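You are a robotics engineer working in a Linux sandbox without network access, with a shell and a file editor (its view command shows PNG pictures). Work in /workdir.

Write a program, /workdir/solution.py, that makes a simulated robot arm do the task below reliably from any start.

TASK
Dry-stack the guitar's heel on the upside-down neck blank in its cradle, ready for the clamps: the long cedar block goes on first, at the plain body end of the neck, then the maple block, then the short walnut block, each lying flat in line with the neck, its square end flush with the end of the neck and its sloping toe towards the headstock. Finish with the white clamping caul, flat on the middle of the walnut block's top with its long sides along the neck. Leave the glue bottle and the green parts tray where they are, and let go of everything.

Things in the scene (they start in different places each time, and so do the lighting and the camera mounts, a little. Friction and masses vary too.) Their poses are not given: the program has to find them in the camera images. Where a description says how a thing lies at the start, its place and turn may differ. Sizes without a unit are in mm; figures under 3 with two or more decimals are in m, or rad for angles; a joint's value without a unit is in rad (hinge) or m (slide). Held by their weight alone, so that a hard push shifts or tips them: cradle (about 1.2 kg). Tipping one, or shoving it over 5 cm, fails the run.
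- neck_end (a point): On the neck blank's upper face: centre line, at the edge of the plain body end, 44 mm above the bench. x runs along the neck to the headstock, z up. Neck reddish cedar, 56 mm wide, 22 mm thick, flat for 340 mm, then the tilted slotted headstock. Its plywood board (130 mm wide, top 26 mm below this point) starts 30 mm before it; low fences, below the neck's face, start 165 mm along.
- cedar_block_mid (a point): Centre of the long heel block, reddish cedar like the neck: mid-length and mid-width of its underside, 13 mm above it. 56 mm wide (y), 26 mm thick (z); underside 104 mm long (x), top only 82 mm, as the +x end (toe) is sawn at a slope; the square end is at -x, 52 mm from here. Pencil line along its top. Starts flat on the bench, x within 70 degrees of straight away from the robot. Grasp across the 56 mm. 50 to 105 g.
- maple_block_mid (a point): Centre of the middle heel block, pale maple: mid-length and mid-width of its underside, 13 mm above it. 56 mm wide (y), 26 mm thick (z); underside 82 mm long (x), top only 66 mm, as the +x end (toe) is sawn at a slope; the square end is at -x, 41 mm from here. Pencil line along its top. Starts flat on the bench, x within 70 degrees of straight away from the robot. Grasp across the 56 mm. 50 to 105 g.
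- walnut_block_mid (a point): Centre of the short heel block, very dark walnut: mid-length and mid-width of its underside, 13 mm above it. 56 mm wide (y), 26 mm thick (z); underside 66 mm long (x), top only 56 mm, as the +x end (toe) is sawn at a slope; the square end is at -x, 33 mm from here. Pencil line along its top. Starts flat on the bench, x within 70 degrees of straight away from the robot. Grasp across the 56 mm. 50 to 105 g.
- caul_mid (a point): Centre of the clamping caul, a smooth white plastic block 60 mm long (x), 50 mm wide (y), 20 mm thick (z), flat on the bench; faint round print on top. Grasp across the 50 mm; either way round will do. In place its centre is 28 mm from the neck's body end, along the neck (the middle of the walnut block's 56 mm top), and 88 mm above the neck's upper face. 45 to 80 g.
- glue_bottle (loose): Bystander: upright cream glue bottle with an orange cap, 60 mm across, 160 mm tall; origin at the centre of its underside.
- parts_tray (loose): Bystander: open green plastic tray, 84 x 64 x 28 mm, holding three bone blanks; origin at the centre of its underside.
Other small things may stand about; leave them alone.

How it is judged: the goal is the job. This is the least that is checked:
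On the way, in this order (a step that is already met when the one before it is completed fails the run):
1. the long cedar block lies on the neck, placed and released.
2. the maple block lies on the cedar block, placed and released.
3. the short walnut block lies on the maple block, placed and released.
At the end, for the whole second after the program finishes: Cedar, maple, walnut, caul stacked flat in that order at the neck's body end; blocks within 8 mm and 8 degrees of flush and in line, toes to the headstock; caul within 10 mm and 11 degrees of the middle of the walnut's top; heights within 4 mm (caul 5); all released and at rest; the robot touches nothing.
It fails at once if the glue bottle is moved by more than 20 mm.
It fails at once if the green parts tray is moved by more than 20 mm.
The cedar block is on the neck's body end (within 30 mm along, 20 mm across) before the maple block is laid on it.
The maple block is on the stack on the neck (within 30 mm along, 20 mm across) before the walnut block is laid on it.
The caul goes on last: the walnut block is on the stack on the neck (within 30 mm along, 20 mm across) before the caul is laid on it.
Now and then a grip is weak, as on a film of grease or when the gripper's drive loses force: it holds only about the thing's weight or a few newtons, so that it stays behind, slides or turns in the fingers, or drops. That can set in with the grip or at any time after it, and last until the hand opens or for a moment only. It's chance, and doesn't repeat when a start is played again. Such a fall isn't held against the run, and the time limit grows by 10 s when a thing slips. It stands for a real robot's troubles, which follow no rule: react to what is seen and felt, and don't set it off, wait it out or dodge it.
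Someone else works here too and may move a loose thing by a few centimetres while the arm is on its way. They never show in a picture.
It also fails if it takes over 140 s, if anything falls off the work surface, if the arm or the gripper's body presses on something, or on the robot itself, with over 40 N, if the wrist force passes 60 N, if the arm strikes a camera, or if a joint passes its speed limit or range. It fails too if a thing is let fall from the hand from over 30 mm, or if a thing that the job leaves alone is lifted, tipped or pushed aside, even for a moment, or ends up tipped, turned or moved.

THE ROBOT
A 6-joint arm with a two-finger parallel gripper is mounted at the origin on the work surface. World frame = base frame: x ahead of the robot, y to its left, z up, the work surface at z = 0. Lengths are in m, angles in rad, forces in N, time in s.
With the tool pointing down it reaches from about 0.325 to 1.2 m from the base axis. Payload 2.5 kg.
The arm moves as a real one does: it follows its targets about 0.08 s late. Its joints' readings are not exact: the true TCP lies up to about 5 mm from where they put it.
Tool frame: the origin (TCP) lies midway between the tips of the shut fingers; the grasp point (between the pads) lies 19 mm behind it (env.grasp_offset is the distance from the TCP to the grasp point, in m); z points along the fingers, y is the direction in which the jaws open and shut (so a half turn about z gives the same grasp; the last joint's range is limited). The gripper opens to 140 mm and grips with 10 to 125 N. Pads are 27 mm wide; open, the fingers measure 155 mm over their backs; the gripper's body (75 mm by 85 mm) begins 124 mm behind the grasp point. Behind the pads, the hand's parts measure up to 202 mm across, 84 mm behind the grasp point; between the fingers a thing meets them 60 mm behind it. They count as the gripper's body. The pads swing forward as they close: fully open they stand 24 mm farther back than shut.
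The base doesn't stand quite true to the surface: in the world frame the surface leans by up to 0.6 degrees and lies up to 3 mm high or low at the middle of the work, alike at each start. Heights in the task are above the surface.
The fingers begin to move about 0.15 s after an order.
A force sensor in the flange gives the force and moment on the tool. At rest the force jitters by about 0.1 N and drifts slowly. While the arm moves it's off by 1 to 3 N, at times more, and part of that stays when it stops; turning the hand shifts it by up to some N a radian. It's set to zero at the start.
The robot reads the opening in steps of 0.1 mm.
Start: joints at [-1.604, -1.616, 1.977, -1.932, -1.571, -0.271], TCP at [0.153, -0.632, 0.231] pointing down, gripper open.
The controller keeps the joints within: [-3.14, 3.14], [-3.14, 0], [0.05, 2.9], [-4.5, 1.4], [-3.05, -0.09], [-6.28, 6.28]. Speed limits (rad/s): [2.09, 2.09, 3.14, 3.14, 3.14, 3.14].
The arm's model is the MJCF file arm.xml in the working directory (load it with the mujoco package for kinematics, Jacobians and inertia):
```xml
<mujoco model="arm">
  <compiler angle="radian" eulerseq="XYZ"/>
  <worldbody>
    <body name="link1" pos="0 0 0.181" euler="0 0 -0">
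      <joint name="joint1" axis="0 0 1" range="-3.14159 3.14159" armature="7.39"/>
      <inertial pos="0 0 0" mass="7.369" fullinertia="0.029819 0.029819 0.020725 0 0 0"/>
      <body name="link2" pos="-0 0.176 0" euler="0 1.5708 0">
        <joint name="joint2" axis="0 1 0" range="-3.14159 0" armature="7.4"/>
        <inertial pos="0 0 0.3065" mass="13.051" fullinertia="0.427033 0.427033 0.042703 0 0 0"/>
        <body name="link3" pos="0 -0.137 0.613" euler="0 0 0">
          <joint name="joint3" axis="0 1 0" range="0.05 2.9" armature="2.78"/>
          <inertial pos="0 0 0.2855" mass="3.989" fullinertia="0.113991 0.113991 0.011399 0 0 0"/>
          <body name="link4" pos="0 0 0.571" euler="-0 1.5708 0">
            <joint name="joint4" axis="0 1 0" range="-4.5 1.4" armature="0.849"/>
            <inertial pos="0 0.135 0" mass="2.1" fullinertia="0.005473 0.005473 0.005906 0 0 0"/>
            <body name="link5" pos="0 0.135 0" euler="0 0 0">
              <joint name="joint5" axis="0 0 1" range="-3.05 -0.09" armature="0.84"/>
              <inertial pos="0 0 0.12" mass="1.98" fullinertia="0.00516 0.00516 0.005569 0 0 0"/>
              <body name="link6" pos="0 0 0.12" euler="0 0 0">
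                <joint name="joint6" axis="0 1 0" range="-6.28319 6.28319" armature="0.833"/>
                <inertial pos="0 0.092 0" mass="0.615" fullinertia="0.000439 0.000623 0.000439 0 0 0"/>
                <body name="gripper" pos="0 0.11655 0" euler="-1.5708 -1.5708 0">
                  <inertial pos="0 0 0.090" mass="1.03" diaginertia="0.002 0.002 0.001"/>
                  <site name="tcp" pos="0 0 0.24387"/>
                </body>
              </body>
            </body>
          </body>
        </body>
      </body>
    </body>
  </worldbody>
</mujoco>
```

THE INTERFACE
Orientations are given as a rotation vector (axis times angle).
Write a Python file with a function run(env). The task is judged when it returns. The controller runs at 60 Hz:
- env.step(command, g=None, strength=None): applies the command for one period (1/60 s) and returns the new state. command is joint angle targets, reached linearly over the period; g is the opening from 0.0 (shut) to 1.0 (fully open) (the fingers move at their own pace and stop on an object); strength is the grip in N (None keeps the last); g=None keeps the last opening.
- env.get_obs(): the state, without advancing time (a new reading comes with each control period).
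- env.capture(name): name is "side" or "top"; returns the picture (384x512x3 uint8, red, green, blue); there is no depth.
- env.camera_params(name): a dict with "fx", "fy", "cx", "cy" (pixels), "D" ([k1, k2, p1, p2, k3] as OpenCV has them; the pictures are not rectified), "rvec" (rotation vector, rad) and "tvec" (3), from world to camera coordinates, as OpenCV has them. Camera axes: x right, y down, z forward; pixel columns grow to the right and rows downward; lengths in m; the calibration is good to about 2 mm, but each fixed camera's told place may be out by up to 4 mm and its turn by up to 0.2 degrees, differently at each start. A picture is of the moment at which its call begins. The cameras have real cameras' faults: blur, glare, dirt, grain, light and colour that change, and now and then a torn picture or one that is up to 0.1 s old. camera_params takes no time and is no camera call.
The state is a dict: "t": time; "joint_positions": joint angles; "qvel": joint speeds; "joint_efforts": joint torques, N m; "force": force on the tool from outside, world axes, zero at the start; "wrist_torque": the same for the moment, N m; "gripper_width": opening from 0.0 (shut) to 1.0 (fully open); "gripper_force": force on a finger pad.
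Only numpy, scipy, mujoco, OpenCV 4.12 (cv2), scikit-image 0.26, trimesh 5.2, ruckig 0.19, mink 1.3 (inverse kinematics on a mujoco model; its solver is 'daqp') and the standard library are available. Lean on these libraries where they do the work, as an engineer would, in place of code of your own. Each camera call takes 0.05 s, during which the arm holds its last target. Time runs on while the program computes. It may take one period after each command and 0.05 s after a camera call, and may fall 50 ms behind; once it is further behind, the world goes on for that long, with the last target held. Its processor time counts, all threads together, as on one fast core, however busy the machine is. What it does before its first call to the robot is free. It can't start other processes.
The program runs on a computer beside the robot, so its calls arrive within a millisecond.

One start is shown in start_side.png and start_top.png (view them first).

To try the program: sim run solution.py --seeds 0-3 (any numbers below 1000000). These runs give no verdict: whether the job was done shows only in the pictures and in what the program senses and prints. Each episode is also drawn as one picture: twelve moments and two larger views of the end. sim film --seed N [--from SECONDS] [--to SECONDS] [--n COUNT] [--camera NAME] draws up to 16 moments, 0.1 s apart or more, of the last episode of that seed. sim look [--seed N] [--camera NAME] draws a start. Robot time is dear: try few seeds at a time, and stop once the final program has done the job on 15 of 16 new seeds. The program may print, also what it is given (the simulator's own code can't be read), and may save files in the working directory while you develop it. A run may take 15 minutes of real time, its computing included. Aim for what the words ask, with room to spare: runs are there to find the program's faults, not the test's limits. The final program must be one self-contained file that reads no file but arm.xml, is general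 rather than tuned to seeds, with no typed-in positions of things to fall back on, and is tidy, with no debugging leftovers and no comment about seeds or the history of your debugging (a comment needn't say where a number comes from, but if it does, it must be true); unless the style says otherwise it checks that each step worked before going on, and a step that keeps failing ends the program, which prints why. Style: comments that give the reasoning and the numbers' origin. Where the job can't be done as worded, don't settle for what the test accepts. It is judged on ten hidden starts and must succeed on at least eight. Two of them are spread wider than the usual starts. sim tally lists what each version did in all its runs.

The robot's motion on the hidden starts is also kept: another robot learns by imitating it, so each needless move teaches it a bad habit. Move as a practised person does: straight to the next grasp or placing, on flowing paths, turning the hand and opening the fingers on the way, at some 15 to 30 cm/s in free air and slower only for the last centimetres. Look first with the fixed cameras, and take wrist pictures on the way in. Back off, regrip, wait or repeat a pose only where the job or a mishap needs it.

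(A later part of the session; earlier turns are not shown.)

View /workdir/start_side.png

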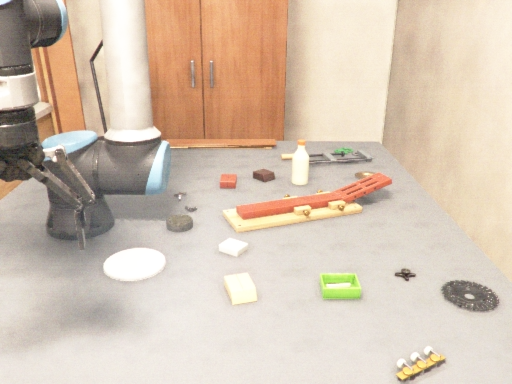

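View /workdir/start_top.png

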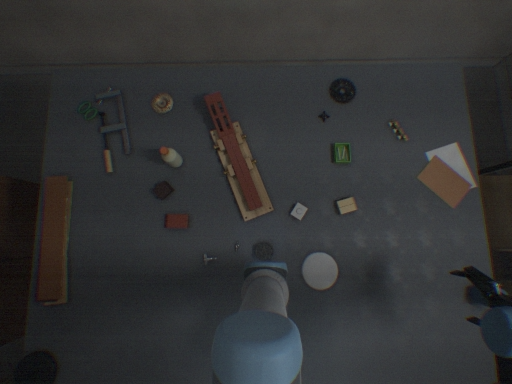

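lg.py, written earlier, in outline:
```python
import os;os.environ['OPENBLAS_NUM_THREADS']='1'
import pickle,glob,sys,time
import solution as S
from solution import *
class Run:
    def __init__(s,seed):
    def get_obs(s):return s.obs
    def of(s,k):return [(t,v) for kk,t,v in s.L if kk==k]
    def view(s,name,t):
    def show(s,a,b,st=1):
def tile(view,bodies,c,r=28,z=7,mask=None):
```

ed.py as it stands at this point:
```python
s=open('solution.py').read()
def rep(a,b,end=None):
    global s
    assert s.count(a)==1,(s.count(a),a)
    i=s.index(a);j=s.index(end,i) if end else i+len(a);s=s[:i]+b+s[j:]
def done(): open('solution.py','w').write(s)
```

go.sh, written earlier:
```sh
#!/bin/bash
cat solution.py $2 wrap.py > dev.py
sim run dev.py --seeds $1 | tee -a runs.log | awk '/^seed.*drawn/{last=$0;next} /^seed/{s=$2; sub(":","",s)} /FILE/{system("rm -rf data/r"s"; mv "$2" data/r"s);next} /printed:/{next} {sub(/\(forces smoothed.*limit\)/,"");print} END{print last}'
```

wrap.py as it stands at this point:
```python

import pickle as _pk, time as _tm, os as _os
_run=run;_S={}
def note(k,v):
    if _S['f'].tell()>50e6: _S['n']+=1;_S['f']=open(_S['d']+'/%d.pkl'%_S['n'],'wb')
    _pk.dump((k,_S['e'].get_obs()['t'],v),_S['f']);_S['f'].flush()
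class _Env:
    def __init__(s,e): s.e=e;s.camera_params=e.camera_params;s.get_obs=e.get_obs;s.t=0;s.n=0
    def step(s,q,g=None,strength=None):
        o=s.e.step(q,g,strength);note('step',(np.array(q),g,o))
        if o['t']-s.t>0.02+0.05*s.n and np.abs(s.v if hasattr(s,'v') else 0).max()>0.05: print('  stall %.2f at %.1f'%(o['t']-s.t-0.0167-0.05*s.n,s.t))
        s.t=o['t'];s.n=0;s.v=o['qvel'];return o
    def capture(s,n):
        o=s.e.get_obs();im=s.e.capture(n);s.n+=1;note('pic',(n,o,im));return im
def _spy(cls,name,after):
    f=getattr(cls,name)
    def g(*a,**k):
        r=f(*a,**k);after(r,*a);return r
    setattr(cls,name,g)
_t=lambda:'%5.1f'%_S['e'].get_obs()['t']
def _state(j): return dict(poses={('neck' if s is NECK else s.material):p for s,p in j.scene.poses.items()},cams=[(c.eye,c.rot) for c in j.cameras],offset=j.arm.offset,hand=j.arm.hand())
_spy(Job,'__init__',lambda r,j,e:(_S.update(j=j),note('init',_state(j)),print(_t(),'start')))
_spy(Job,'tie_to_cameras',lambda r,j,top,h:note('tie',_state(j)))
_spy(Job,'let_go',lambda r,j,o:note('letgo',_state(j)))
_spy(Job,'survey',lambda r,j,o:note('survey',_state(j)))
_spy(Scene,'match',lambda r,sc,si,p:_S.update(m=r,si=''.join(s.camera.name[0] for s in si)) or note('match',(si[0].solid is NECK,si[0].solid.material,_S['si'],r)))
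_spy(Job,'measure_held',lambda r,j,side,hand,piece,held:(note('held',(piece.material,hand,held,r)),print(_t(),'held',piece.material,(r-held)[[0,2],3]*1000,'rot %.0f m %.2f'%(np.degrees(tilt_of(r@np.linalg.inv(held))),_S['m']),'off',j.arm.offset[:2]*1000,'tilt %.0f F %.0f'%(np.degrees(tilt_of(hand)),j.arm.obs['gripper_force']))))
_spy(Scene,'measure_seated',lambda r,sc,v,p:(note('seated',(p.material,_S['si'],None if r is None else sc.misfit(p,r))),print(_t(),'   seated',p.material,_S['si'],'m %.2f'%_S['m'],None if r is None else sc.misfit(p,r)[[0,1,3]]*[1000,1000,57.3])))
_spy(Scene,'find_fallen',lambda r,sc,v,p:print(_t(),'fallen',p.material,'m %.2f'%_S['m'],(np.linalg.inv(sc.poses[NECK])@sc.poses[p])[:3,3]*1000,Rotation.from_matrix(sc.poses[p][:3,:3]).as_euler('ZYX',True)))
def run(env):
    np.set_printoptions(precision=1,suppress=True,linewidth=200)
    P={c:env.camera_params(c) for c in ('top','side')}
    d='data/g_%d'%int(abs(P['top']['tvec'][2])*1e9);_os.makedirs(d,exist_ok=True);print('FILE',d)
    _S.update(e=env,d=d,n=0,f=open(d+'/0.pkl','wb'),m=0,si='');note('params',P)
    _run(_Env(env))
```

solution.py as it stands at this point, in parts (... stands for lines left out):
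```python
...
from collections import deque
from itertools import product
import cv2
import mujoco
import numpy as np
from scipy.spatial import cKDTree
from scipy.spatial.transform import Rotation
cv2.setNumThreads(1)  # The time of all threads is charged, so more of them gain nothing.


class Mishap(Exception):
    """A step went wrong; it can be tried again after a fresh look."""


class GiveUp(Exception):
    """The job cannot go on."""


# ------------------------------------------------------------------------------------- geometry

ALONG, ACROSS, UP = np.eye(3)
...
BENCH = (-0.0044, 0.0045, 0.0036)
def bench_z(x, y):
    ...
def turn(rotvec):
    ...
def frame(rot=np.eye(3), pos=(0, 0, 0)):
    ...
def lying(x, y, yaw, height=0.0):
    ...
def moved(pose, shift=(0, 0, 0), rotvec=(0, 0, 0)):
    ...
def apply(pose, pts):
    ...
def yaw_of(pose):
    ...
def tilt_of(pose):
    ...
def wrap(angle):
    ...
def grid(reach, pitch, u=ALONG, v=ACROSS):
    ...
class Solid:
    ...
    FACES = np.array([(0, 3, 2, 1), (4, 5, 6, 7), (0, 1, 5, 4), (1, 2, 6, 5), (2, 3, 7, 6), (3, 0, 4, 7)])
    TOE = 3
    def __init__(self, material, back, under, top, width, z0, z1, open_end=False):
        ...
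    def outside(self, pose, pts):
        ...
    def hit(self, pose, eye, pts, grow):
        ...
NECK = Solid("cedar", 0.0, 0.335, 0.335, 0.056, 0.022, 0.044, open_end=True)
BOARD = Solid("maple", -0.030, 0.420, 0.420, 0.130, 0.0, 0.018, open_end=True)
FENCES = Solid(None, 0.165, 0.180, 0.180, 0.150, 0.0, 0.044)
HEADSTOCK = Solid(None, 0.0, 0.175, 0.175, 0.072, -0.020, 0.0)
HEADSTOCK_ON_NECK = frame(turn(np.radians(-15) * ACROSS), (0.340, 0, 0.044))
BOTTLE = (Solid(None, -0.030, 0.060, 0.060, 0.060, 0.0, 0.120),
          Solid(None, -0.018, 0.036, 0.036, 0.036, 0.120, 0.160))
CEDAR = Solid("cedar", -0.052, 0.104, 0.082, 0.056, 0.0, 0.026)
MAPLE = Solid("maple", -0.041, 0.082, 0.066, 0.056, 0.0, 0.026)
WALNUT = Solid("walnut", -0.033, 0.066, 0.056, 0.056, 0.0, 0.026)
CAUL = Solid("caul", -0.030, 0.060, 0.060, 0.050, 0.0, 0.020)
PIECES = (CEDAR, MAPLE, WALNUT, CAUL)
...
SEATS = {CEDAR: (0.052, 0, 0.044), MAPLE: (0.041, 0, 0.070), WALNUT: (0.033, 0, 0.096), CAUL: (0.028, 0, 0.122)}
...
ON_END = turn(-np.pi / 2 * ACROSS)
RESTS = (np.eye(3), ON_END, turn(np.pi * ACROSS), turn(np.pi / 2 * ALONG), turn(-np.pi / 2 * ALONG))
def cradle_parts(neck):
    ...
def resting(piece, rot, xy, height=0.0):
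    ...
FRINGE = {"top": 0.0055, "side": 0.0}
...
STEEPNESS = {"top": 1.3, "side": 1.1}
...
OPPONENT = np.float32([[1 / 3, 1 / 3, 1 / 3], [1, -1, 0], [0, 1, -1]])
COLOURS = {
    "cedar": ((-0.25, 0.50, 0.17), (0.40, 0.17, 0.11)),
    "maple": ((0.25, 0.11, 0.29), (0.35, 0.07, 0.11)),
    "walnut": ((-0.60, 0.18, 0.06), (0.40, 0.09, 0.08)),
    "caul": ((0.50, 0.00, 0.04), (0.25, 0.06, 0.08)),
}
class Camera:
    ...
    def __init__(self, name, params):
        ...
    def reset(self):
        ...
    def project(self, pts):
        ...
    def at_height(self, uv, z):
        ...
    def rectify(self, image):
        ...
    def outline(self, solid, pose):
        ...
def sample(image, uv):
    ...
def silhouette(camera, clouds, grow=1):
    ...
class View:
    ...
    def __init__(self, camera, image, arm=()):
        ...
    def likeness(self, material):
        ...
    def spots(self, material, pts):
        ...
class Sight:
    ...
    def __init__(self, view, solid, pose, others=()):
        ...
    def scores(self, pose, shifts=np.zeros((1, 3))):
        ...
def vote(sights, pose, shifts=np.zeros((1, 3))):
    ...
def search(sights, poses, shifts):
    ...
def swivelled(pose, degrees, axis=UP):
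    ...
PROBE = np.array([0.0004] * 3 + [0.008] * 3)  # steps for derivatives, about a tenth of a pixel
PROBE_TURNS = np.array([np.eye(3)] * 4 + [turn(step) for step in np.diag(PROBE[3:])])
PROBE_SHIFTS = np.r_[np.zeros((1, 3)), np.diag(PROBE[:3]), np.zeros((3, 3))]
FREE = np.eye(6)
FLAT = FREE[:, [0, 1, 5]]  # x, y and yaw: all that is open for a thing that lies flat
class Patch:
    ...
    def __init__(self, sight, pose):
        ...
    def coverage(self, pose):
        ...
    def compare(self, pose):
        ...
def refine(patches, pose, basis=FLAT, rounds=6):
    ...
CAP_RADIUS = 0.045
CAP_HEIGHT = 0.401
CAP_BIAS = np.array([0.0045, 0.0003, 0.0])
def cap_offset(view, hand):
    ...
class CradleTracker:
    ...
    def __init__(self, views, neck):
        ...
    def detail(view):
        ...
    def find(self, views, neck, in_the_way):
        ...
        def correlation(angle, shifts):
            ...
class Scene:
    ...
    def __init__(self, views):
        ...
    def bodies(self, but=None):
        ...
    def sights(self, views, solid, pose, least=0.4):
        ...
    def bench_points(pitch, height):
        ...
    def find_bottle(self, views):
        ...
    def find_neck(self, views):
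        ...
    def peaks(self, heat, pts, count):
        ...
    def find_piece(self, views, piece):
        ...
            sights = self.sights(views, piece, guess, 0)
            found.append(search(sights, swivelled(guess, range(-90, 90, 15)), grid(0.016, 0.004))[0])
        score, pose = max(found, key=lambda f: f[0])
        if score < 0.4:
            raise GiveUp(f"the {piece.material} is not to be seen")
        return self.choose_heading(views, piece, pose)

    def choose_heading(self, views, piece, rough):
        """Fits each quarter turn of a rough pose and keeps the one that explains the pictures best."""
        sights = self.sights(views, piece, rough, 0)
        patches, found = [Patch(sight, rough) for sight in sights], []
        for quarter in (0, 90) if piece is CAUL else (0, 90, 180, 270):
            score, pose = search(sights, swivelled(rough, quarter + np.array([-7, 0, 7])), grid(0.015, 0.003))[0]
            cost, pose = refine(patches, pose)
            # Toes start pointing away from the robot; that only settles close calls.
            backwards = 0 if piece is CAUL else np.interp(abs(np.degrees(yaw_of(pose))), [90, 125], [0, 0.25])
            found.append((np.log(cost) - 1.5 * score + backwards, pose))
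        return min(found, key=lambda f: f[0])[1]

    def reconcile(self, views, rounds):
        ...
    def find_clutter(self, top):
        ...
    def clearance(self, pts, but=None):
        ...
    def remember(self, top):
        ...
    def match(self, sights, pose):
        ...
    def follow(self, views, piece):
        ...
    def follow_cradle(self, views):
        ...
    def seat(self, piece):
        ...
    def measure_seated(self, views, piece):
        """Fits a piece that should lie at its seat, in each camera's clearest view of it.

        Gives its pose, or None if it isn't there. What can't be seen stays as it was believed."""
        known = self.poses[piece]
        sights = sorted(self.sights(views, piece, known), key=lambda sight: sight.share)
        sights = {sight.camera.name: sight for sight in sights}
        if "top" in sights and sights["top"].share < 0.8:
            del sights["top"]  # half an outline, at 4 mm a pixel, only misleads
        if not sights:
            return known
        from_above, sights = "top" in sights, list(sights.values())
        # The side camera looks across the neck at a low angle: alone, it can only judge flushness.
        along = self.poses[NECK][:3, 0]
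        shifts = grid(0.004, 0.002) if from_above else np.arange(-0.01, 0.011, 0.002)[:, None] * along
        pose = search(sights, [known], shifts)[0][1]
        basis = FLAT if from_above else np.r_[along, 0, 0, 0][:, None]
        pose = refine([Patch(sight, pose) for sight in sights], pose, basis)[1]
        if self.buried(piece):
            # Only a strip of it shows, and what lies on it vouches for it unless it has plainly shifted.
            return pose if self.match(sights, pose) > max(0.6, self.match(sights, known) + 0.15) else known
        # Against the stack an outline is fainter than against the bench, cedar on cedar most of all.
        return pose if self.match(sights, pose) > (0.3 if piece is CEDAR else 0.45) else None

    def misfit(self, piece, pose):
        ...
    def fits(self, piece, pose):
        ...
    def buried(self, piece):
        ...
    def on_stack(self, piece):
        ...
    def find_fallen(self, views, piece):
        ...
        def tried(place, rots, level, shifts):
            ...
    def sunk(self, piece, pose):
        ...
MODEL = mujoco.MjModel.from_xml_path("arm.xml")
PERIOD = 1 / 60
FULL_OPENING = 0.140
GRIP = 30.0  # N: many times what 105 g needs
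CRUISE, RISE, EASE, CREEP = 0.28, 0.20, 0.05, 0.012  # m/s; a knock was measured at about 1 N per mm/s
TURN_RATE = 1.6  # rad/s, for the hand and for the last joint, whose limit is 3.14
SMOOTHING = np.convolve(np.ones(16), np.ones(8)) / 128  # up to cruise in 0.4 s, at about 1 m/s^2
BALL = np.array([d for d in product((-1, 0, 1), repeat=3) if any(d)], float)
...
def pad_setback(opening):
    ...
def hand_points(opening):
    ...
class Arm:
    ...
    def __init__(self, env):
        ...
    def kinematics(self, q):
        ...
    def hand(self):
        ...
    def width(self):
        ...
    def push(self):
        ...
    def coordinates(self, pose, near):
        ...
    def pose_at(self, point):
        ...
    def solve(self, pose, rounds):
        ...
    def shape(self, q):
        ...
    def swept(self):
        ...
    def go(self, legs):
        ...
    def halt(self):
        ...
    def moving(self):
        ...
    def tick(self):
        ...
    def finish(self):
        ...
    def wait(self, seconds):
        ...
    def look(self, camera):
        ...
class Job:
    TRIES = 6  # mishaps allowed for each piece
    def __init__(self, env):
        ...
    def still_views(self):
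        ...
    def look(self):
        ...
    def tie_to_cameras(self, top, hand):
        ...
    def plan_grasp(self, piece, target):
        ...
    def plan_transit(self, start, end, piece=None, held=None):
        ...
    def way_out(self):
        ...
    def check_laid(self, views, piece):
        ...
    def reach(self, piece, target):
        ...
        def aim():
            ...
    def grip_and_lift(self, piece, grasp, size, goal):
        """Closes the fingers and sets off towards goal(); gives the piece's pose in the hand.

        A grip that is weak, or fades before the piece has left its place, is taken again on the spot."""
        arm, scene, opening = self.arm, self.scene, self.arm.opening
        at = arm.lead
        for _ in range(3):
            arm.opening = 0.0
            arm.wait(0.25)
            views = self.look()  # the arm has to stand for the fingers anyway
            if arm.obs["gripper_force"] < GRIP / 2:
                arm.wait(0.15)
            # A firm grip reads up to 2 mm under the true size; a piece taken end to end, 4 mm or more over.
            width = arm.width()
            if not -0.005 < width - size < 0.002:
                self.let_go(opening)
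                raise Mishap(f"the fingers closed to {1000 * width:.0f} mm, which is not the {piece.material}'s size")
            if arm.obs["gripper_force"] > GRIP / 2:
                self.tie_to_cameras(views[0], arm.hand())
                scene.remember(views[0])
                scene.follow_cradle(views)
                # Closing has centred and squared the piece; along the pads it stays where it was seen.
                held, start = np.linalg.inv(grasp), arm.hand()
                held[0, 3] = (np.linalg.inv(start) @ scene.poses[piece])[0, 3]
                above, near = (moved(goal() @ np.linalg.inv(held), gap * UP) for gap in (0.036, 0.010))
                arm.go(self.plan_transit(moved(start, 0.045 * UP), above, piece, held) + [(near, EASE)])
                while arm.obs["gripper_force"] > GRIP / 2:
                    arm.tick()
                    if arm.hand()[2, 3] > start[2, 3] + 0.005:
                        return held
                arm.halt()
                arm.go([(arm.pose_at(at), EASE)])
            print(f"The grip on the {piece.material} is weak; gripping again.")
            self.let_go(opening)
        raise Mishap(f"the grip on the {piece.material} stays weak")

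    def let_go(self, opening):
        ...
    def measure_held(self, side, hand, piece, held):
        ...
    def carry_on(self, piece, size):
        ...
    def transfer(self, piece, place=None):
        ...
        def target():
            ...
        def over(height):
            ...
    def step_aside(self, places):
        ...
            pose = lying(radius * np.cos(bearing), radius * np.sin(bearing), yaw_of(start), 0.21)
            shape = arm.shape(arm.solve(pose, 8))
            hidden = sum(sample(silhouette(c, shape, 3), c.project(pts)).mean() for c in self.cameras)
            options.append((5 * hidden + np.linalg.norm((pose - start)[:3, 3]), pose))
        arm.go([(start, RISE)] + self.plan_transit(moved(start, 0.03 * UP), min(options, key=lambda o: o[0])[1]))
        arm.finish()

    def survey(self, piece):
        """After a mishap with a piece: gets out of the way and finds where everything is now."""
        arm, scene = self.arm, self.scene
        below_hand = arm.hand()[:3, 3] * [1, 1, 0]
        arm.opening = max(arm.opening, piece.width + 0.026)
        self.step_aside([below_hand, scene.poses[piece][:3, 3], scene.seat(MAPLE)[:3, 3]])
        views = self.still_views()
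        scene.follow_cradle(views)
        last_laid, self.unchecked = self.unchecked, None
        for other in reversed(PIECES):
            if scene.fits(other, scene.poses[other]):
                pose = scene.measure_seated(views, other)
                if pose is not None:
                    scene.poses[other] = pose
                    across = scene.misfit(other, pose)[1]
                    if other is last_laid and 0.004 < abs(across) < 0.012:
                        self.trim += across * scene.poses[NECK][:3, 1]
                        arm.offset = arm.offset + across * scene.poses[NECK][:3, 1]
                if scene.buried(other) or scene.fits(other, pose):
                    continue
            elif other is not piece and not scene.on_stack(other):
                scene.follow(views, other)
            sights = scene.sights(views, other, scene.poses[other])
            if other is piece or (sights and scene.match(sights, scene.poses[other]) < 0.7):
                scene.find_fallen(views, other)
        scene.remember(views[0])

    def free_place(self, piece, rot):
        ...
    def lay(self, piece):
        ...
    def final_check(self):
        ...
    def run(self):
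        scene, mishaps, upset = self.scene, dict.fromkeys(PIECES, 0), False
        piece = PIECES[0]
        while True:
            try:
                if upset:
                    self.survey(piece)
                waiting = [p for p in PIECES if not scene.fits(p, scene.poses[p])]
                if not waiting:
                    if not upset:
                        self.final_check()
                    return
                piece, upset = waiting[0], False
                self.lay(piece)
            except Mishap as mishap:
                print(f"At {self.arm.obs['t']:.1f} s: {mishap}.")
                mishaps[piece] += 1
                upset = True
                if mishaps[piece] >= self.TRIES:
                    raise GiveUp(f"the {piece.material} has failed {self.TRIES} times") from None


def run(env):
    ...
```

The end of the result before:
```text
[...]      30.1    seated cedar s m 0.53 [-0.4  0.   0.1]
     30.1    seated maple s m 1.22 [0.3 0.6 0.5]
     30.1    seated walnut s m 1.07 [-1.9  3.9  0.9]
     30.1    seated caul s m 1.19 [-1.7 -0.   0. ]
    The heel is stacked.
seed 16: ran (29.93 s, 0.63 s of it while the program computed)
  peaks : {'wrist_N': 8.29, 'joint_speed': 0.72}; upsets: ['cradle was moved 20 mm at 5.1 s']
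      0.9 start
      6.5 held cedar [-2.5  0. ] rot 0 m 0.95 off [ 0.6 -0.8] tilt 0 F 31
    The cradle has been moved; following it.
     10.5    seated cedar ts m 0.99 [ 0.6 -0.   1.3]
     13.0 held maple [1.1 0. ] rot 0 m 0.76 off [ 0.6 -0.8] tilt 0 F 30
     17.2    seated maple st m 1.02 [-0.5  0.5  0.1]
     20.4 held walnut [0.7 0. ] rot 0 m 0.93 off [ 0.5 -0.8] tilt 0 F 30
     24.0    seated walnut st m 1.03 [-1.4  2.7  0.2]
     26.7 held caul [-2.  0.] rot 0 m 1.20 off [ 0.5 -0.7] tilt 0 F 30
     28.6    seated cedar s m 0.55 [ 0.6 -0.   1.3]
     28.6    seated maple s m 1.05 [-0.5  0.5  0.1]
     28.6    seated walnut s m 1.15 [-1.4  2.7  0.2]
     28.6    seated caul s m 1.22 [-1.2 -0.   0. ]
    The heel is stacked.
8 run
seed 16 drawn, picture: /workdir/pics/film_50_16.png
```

```bash
cd /workdir; cat > a7.py <<'E'
from lg import *
def scene_at(R,t):
    st=[v for tt,v in R.of('letgo') if tt<=t][-1];sc=Scene.__new__(Scene);sc.poses={BY[k]:p for k,p in st['poses'].items()};sc.bottle=lying(3,3,0);R.arm.offset=st['offset'];return sc
if __name__=='__main__':
  rows=[];ALL=[]
  for s in sys.argv[1:]:
    R=Run(s);row=[];seen=set();o=s
    for t,(n,si,m) in R.of('seated'):
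        if n in seen or n=='caul': continue
        seen.add(n);p=BY[n];sc=scene_at(R,t);t0=[tt for tt,v in R.of('letgo') if tt<=t][-1]
        vs=[R.view(x[0],tt) for tt,x in R.of('pic') if t0<=tt<t];seat=sc.seat(p)
        si={x.camera.name:x for x in sorted(sc.sights(vs,p,seat,0),key=lambda x:x.share)}
        if si['top'].share>.8:
            a=sc.misfit(p,refine([Patch(si['top'],seat)],seat,rounds=12)[1]);b=sc.misfit(p,refine([Patch(si['side'],seat)],seat,rounds=12)[1])
            o+=f' | {n} top {a[[0,1,3]]*[1e3,1e3,57]} side {b[[0,1,3]]*[1e3,1e3,57]}'
        row+=[tile(si[c].view,[(p,seat)],apply(seat,p.middle),r=23,z=7) for c in ('top','side')]
    print(o);rows.append(row)
  save(rows[:4])
E
python a7.py 9 11 12 15 10 13 14 16 4 5 6
```

View /workdir/v.png

```text
9 | cedar top [ 0.5  1.4 -2.2] side [-1.  -3.9  4.1] | maple top [-0.8  0.6 -0. ] side [-1.3 -3.1  0.4] | walnut top [-0.5 -3.3 -0.9] side [ 1.2 -0.2 -2. ]
11 | cedar top [-1.5 -1.1 -0.1] side [-0.4  4.6  0.5] | maple top [ 0.6 -0.1  0.8] side [-1.7  8.3  0.2] | walnut top [ 0.2 -2.9 -0.7] side [-2.4  4.6  1. ]
12 | cedar top [-1.4 -1.5  1.3] side [-0.3  3.  -0.4] | maple top [-0.9 -1.5  1.1] side [-1.9  9.5  1.4] | walnut top [5.6 2.4 0.8] side [-2.1 13.4  0.6]
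15 | cedar top [ 0.2 -0.1 -0. ] side [-1.2  2.   0. ] | maple top [ 0.6 -1.3  0.3] side [-1.3  6.7 -0.9] | walnut top [ 2.8  0.3 -0.3] side [-2.5  6.8  1.3]
10 | cedar top [ 0.4 -0.6 -1. ] side [-0.1  0.5 -0.3] | maple top [0.2 0.  0. ] side [-1.   3.8  1.7] | walnut top [ 0.1 -0.1  0.6] side [-1.5  6.5  2.4]
13 | cedar top [ 0. -1. -0.] side [ 0.8 -1.2  1.1] | maple top [ 0.9 -1.2  0.4] side [-0.2  0.3  1.6] | walnut top [-0.5 -3.   0.6] side [-0.3  1.5  1.1]
14 | cedar top [0.6 0.2 0.9] side [ 1.2 -0.9  0.3] | maple top [-0.4 -1.   0.4] side [1.9 3.6 1.9] | walnut top [-2.2  1.5  1.7] side [ 3.2  6.3 -0.8]
16 | cedar top [-0.8 -0.2  1. ] side [0.7 0.7 1.5] | maple top [-1.1 -1.7 -0.8] side [-0.4  4.2 -0.3] | walnut top [ 4.5 -0.1 -1.5] side [-1.3  5.5 -0.5]
4 | cedar top [-0.2  0.1 -0.6] side [0.1 1.6 0.2] | maple top [ 0.4 -1.9 -1.9] side [-1.   4.3  2.2] | walnut top [-4.2  0.1 -0.2] side [-2.2  7.9  1.6]
5 | cedar top [-0.2 -0.4  0.8] side [1.5 3.6 2.6] | maple top [-1.  -1.3  2.1] side [0.9 4.7 1.1] | walnut top [-0.7 -0.6  1.3] side [-1.8  7.7  2.8]
6 | cedar top [ 0.1  0.2 -0.1] side [-0.2  0.3  3.1] | maple top [-0.5 -2.2 -0.1] side [-1.3  0.4  2.5] | walnut top [-0.6 -0.8 -0. ] side [-0.9  4.8  0.7]
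```

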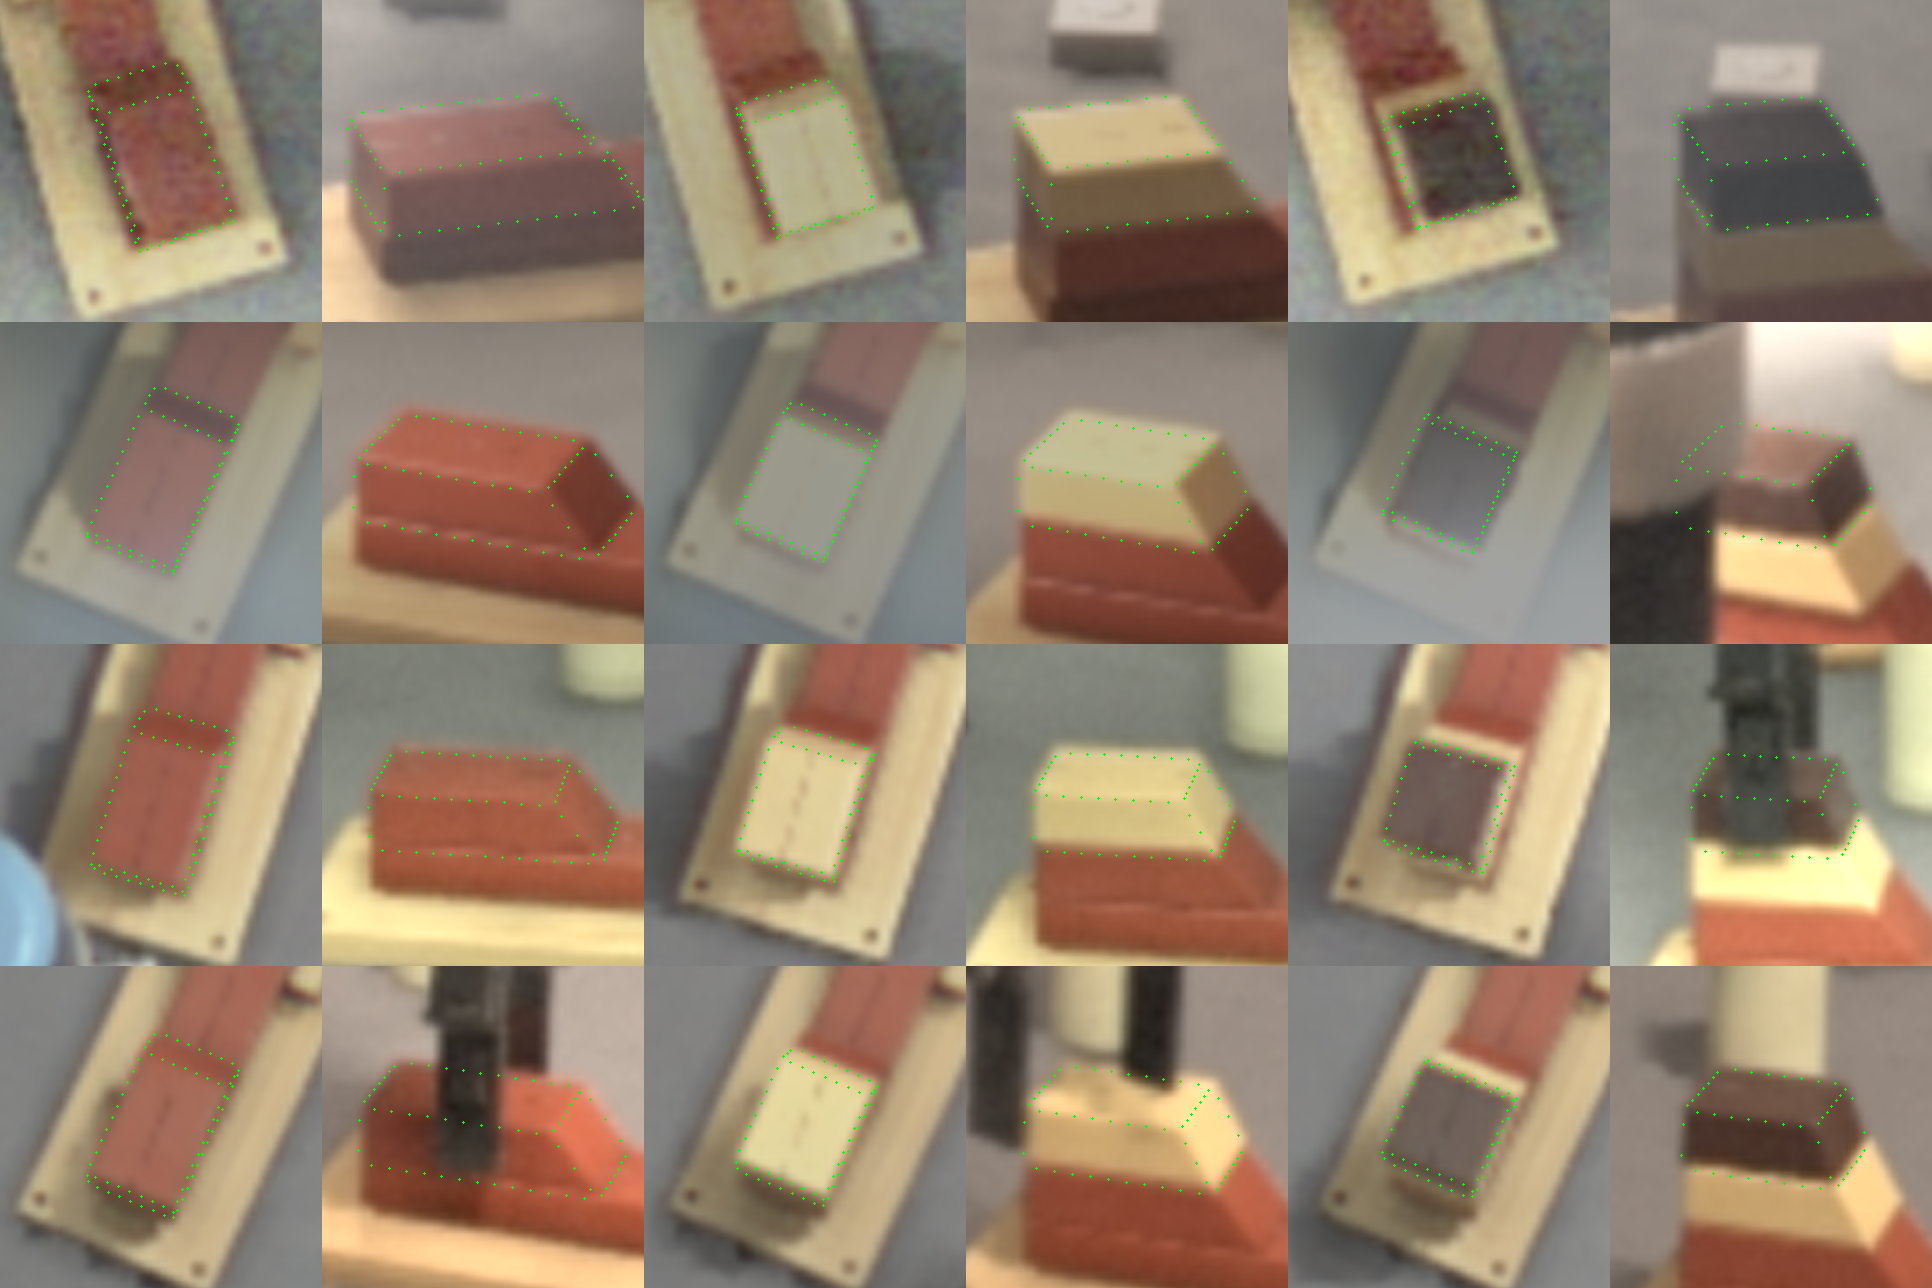

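```bash
cd /workdir; python - <<'E'
from ed import *
rep("        known = self.poses[piece]\n",'''        pose = known = self.poses[piece]
        best = {s.camera.name: s for s in sorted(self.sights(views, piece, known, 0.3), key=lambda s: s.share)}
        along, across = self.poses[NECK][:3, :2].T
        steps, sights = np.arange(-0.008, 0.009, 0.002)[:, None], []
        # The side camera looks across the neck at a low angle, where 1 mm of height passes for 3 mm
        # of distance, so it only judges flushness. From above the stacked ends run together, so
        # the top camera only judges the sideways offset and the turn.
        if "side" in best:
            sights.append(best["side"])
            rough = search([best["side"]], [pose], steps * along)[0][1]
            seen = refine([Patch(best["side"], rough)], rough, np.c_[np.r_[along, 0, 0, 0], FREE[2]])[1]
            pose = moved(pose, along * (along @ (seen - pose)[:3, 3]))
        if "top" in best and best["top"].share > 0.8:
            sights.append(best["top"])
            rough = search([best["top"]], [pose], steps[3:6] * across)[0][1]
            pose = refine([Patch(best["top"], rough)], rough, np.c_[np.r_[across, 0, 0, 0], FREE[5]], 10)[1]
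        if not sights:
            return known
''',"        if self.buried(piece):")
rep("    def choose_heading(self, views, piece, rough):","    def choose_heading(self, views, piece, rough, quarters=(0, 90, 180, 270)):")
rep("for quarter in (0, 90) if piece is CAUL else (0, 90, 180, 270):","for quarter in quarters[:2] if piece is CAUL else quarters:")
rep('class GiveUp(','''class Crosswise(Mishap):
    """The fingers closed on a nearly square piece's ends, so its heading was misread."""


class GiveUp(''')
rep("            if not -0.005 < width - size < 0.002:","""            if not -0.005 < width - size < 0.0035:
                self.let_go(opening)
                kind = Crosswise if piece in (WALNUT, CAUL) and 0 < width - size < 0.011 else Mishap
                raise kind(f"the fingers closed to {1000 * width:.0f} mm, which is not the {piece.material}'s size")
""",'            if arm.obs["gripper_force"] > GRIP / 2:\n                self.tie')
rep("def survey(self, piece):","def survey(self, piece, mishap):")
rep("            elif other is not piece and not","""            elif other is piece and isinstance(mishap, Crosswise):
                scene.poses[piece] = scene.choose_heading(views, piece, scene.poses[piece], (90, 270))
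            sights = scene.sights(views, other, scene.poses[other], 0 if other is piece else 0.4)
            if sights and scene.match(sights, scene.poses[other]) < (0.9 if other is piece else 0.75):
                scene.find_fallen(views, other)
""","        scene.remember(views[0])\n\n    def free_place")
rep("        scene, mishaps, upset =",'''        """Lays the lowest piece that isn't at its seat, until there is none."""
        scene, mishaps = self.scene, dict.fromkeys(PIECES, 0)
        piece, upset = PIECES[0], None
        while True:
            try:
                if upset:
                    self.survey(piece, upset)
''',"                waiting = ")
rep("waiting[0], False","waiting[0], None")
rep("upset = True","upset = mishap")
done()
E
sed -i "s/'survey',lambda r,j,o:/'survey',lambda r,j,*o:/" wrap.py
cat > drop.py <<'E'

_co=Job.carry_on;_D={}
def _carry(self,piece,size):
    if _D.get('j') is not self:
        r=np.random.default_rng(int(abs(self.cameras[0].params['tvec'][2])*1e7)+SALT);_D.update(j=self,p=PIECES[r.integers(4)],d=r.uniform(.03,.13),done=0)
    a=self.arm
    if not _D['done'] and piece is _D['p'] and np.linalg.norm((a.hand()-self.scene.seat(piece))[:2,3])<_D['d']+.04:
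        _D['done']=1;print('FORCED DROP',piece.material,round(_D['d'],3));a.opening=size+.008;a.wait(.2);a.opening=0
    _co(self,piece,size)
Job.carry_on=_carry;SALT=0
E
./go.sh 17-22 drop.py
```

```text
seed 17: ran (37.02 s, 2.88 s of it while the program computed)
  peaks : {'wrist_N': 27.2, 'joint_speed': 0.54}
      1.0 start
      6.2 held cedar [-1.2  0. ] rot 0 m 0.64 off [-0.4  5. ] tilt 0 F 30
      9.9    seated cedar st m 0.85 [ 0.7  1.1 -2.5]
    FORCED DROP maple 0.047
    At 12.3 s: the maple slipped out of the fingers.
     16.1 fallen maple m 0.92 [34.1  5.7 70.2] [-3.6 -0.2  0.3]
     16.1    seated cedar s m 0.54 [ 2.2  1.1 -2.5]
      stall 2.15 at 13.6
     19.4 held maple [0.3 0. ] rot 0 m 0.86 off [-0.5  5.1] tilt 0 F 31
     23.5    seated maple st m 0.97 [ 1.1 -1.7 -0.5]
     26.7 held walnut [-1.7  0. ] rot 0 m 0.55 off [-0.5  5.1] tilt 0 F 30
     30.8    seated walnut st m 0.95 [0.4 0.5 1.1]
     33.8 held caul [-2.7  0. ] rot 0 m 0.45 off [-0.5  5.1] tilt 0 F 30
     35.7    seated cedar s m 0.55 [ 2.2  1.1 -2.5]
     35.7    seated maple s m 0.97 [ 1.1 -1.7 -0.5]
     35.7    seated walnut s m 1.09 [0.4 0.5 1.1]
     35.7    seated caul s m 0.94 [-0.7 -0.   0. ]
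    The heel is stacked.
seed 18: ran (36.78 s, 3.02 s of it while the program computed)
  peaks : {'wrist_N': 41.6, 'joint_speed': 0.38}; upsets: ['cradle was moved 35 mm at 3.1 s']
      1.0 start
    The cradle has been moved; following it.
      stall 0.05 at 3.1
    The cradle has been moved; following it.
      6.4 held cedar [0.6 0. ] rot 0 m 0.69 off [0.2 2.2] tilt 0 F 30
      9.8    seated cedar st m 0.89 [0.  0.4 0.3]
    FORCED DROP maple 0.037
    At 11.9 s: the maple slipped out of the fingers.
     15.6 fallen maple m 0.82 [37.4 19.3 70.2] [-18.   -0.1   0.3]
     15.6    seated cedar s m 0.49 [2.4 0.4 0.3]
      stall 2.20 at 13.1
     18.8 held maple [0.6 0. ] rot 0 m 1.06 off [-0.   2.1] tilt 0 F 31
     23.0    seated maple st m 0.75 [ 1.1 -2.  -0.9]
     26.3 held walnut [-1.2  0. ] rot 0 m 0.59 off [0.  2.2] tilt 0 F 30
     30.4    seated walnut st m 0.99 [-0.8  0.1  2.7]
     33.5 held caul [3.7 0. ] rot 0 m 1.01 off [-0.3  1.9] tilt 0 F 19
     35.4    seated cedar s m 0.49 [2.4 0.4 0.3]
     35.4    seated maple s m 1.41 [ 1.1 -2.  -0.9]
     35.4    seated walnut s m 0.95 [-0.8  0.1  2.7]
     35.5    seated caul s m 1.58 [0.8 0.  0. ]
    The heel is stacked.
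seed 19: stopped at 23.22 s: the arm or the gripper's body pressed on something with over 40 N (23.22 s, 2.66 s of it while the program computed)
  peaks : {'wrist_N': 14.82, 'joint_speed': 0.7}
      1.0 start
      7.6 held cedar [0.7 0. ] rot 0 m 1.02 off [4.3 0.8] tilt 0 F 30
     11.6    seated cedar st m 0.78 [1.5 2.3 0.6]
    FORCED DROP maple 0.076
    At 14.2 s: the maple slipped out of the fingers.
     17.8 fallen maple m 1.12 [  35.7 -113.1   26.3] [ -28.6   -0.1 -179.7]
     17.8    seated cedar st m 0.92 [0.7 0.4 0.1]
      stall 1.98 at 15.5
seed 20: ran (53.76 s, 11.38 s of it while the program computed)
  peaks : {'wrist_N': 8.56, 'joint_speed': 0.5}; upsets: ['cradle was moved 26 mm at 4.7 s']
      1.0 start
      6.2 held cedar [-1.6  0. ] rot 0 m 0.76 off [2.5 0.8] tilt 0 F 30
    The cradle has been moved; following it.
      stall 0.06 at 6.2
     10.8    seated cedar st m 0.79 [ 0.5  1.3 -0.8]
     13.8 held maple [-1.3  0. ] rot 0 m 0.80 off [2.6 1.2] tilt 0 F 30
     18.0    seated maple st m 0.93 [ 0.9 -2.2 -1.4]
    FORCED DROP walnut 0.064
    At 20.9 s: the walnut slipped out of the fingers.
     24.6 fallen walnut m 0.64 [35.9 -5.1 96.2] [ 1.7 -0.3  0.2]
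     24.6    seated maple s m 1.27 [ 0.3 -2.2 -1.4]
     24.6    seated cedar s m 0.64 [ 0.5  1.3 -0.8]
      stall 2.27 at 22.0
    At 27.1 s: the fingers closed to 0 mm, which is not the walnut's size.
     31.0 fallen walnut m 0.63 [36.  -5.  96.2] [ 1.6 -0.3  0.2]
     31.0    seated maple s m 1.27 [ 0.3 -2.2 -1.4]
     31.0    seated cedar s m 0.63 [ 0.5  1.3 -0.8]
      stall 2.15 at 28.5
    At 33.5 s: the fingers closed to 0 mm, which is not the walnut's size.
     37.5 fallen walnut m 0.60 [35.4 -5.2 96.2] [ 1.9 -0.3  0.2]
     37.5    seated maple s m 1.26 [ 0.4 -2.2 -1.4]
     37.5    seated cedar s m 0.65 [ 0.5  1.3 -0.8]
      stall 2.36 at 34.9
    At 40.1 s: the fingers closed to 0 mm, which is not the walnut's size.
     44.1 fallen walnut m 0.65 [35.6 -5.  96.2] [ 1.9 -0.3  0.2]
     44.1    seated maple s m 1.27 [ 0.4 -2.2 -1.4]
     44.1    seated cedar s m 0.63 [ 0.5  1.3 -0.8]
      stall 2.36 at 41.5
    At 46.7 s: the fingers closed to 0 mm, which is not the walnut's size.
     49.9 fallen walnut m 0.60 [35.3 -5.3 96.2] [ 2.  -0.3  0.2]
     49.9    seated maple s m 1.26 [ 0.4 -2.2 -1.4]
     49.9    seated cedar s m 0.64 [ 0.5  1.3 -0.8]
      stall 1.52 at 48.1
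    At 52.5 s: the fingers closed to 0 mm, which is not the walnut's size.
    Stopped: the walnut has failed 6 times.
seed 21: ran (17.85 s, 3.2 s of it while the program computed)
  peaks : {'wrist_N': 9.33, 'joint_speed': 0.56}
      1.0 start
      6.5 held cedar [0.7 0. ] rot 0 m 0.54 off [4.6 3.1] tilt 0 F 30
      stall 0.05 at 6.5
     10.2    seated cedar st m 0.78 [-0.8  0.3 -0.7]
    FORCED DROP maple 0.082
    At 12.5 s: the maple slipped out of the fingers.
     16.6 fallen maple m 0.93 [ 52.6 -33.1  46.2] [-18.2  -0.2  90.3]
     16.6    seated cedar st m 0.94 [-0.6 -0.6 -1.3]
    Stopped: there is no room for the fingers round the maple.
seed 22: ran (37.62 s, 3.12 s of it while the program computed)
  peaks : {'wrist_N': 9.51, 'joint_speed': 0.65}
      1.3 start
      7.4 held cedar [0.1 0. ] rot 0 m 0.64 off [ 4.  -0.8] tilt 0 F 30
     11.3    seated cedar st m 0.82 [0.  1.8 0. ]
     14.2 held maple [-0.3  0. ] rot 0 m 0.67 off [ 3.7 -1. ] tilt 0 F 30
     17.6    seated maple st m 0.79 [ 1.2 -0.9  0.6]
    The grip on the walnut is weak; gripping again.
    FORCED DROP walnut 0.051
    At 20.4 s: the walnut slipped out of the fingers.
     24.0 fallen walnut m 1.00 [ 31.9 -12.3  96.2] [10.1 -0.3  0.1]
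     24.0    seated maple s m 0.75 [-0.9 -0.9  0.6]
     24.0    seated cedar s m 0.37 [0.  1.8 0. ]
      stall 2.07 at 21.6
     27.2 held walnut [-0.1  0. ] rot 0 m 0.85 off [ 3.7 -0.8] tilt 0 F 31
     31.2    seated walnut st m 1.00 [0.1 0.6 0.7]
     34.3 held caul [-1.5  0. ] rot 0 m 0.76 off [ 3.5 -1.1] tilt 0 F 30
     36.3    seated cedar s m 0.37 [0.  1.8 0. ]
     36.3    seated maple s m 0.79 [-0.9 -0.9  0.6]
     36.3    seated walnut s m 0.93 [0.1 0.6 0.7]
     36.3    seated caul s m 1.06 [ 0.5 -0.   0. ]
    The heel is stacked.
6 run
seed 22 drawn, picture: /workdir/pics/film_56_22.png
```

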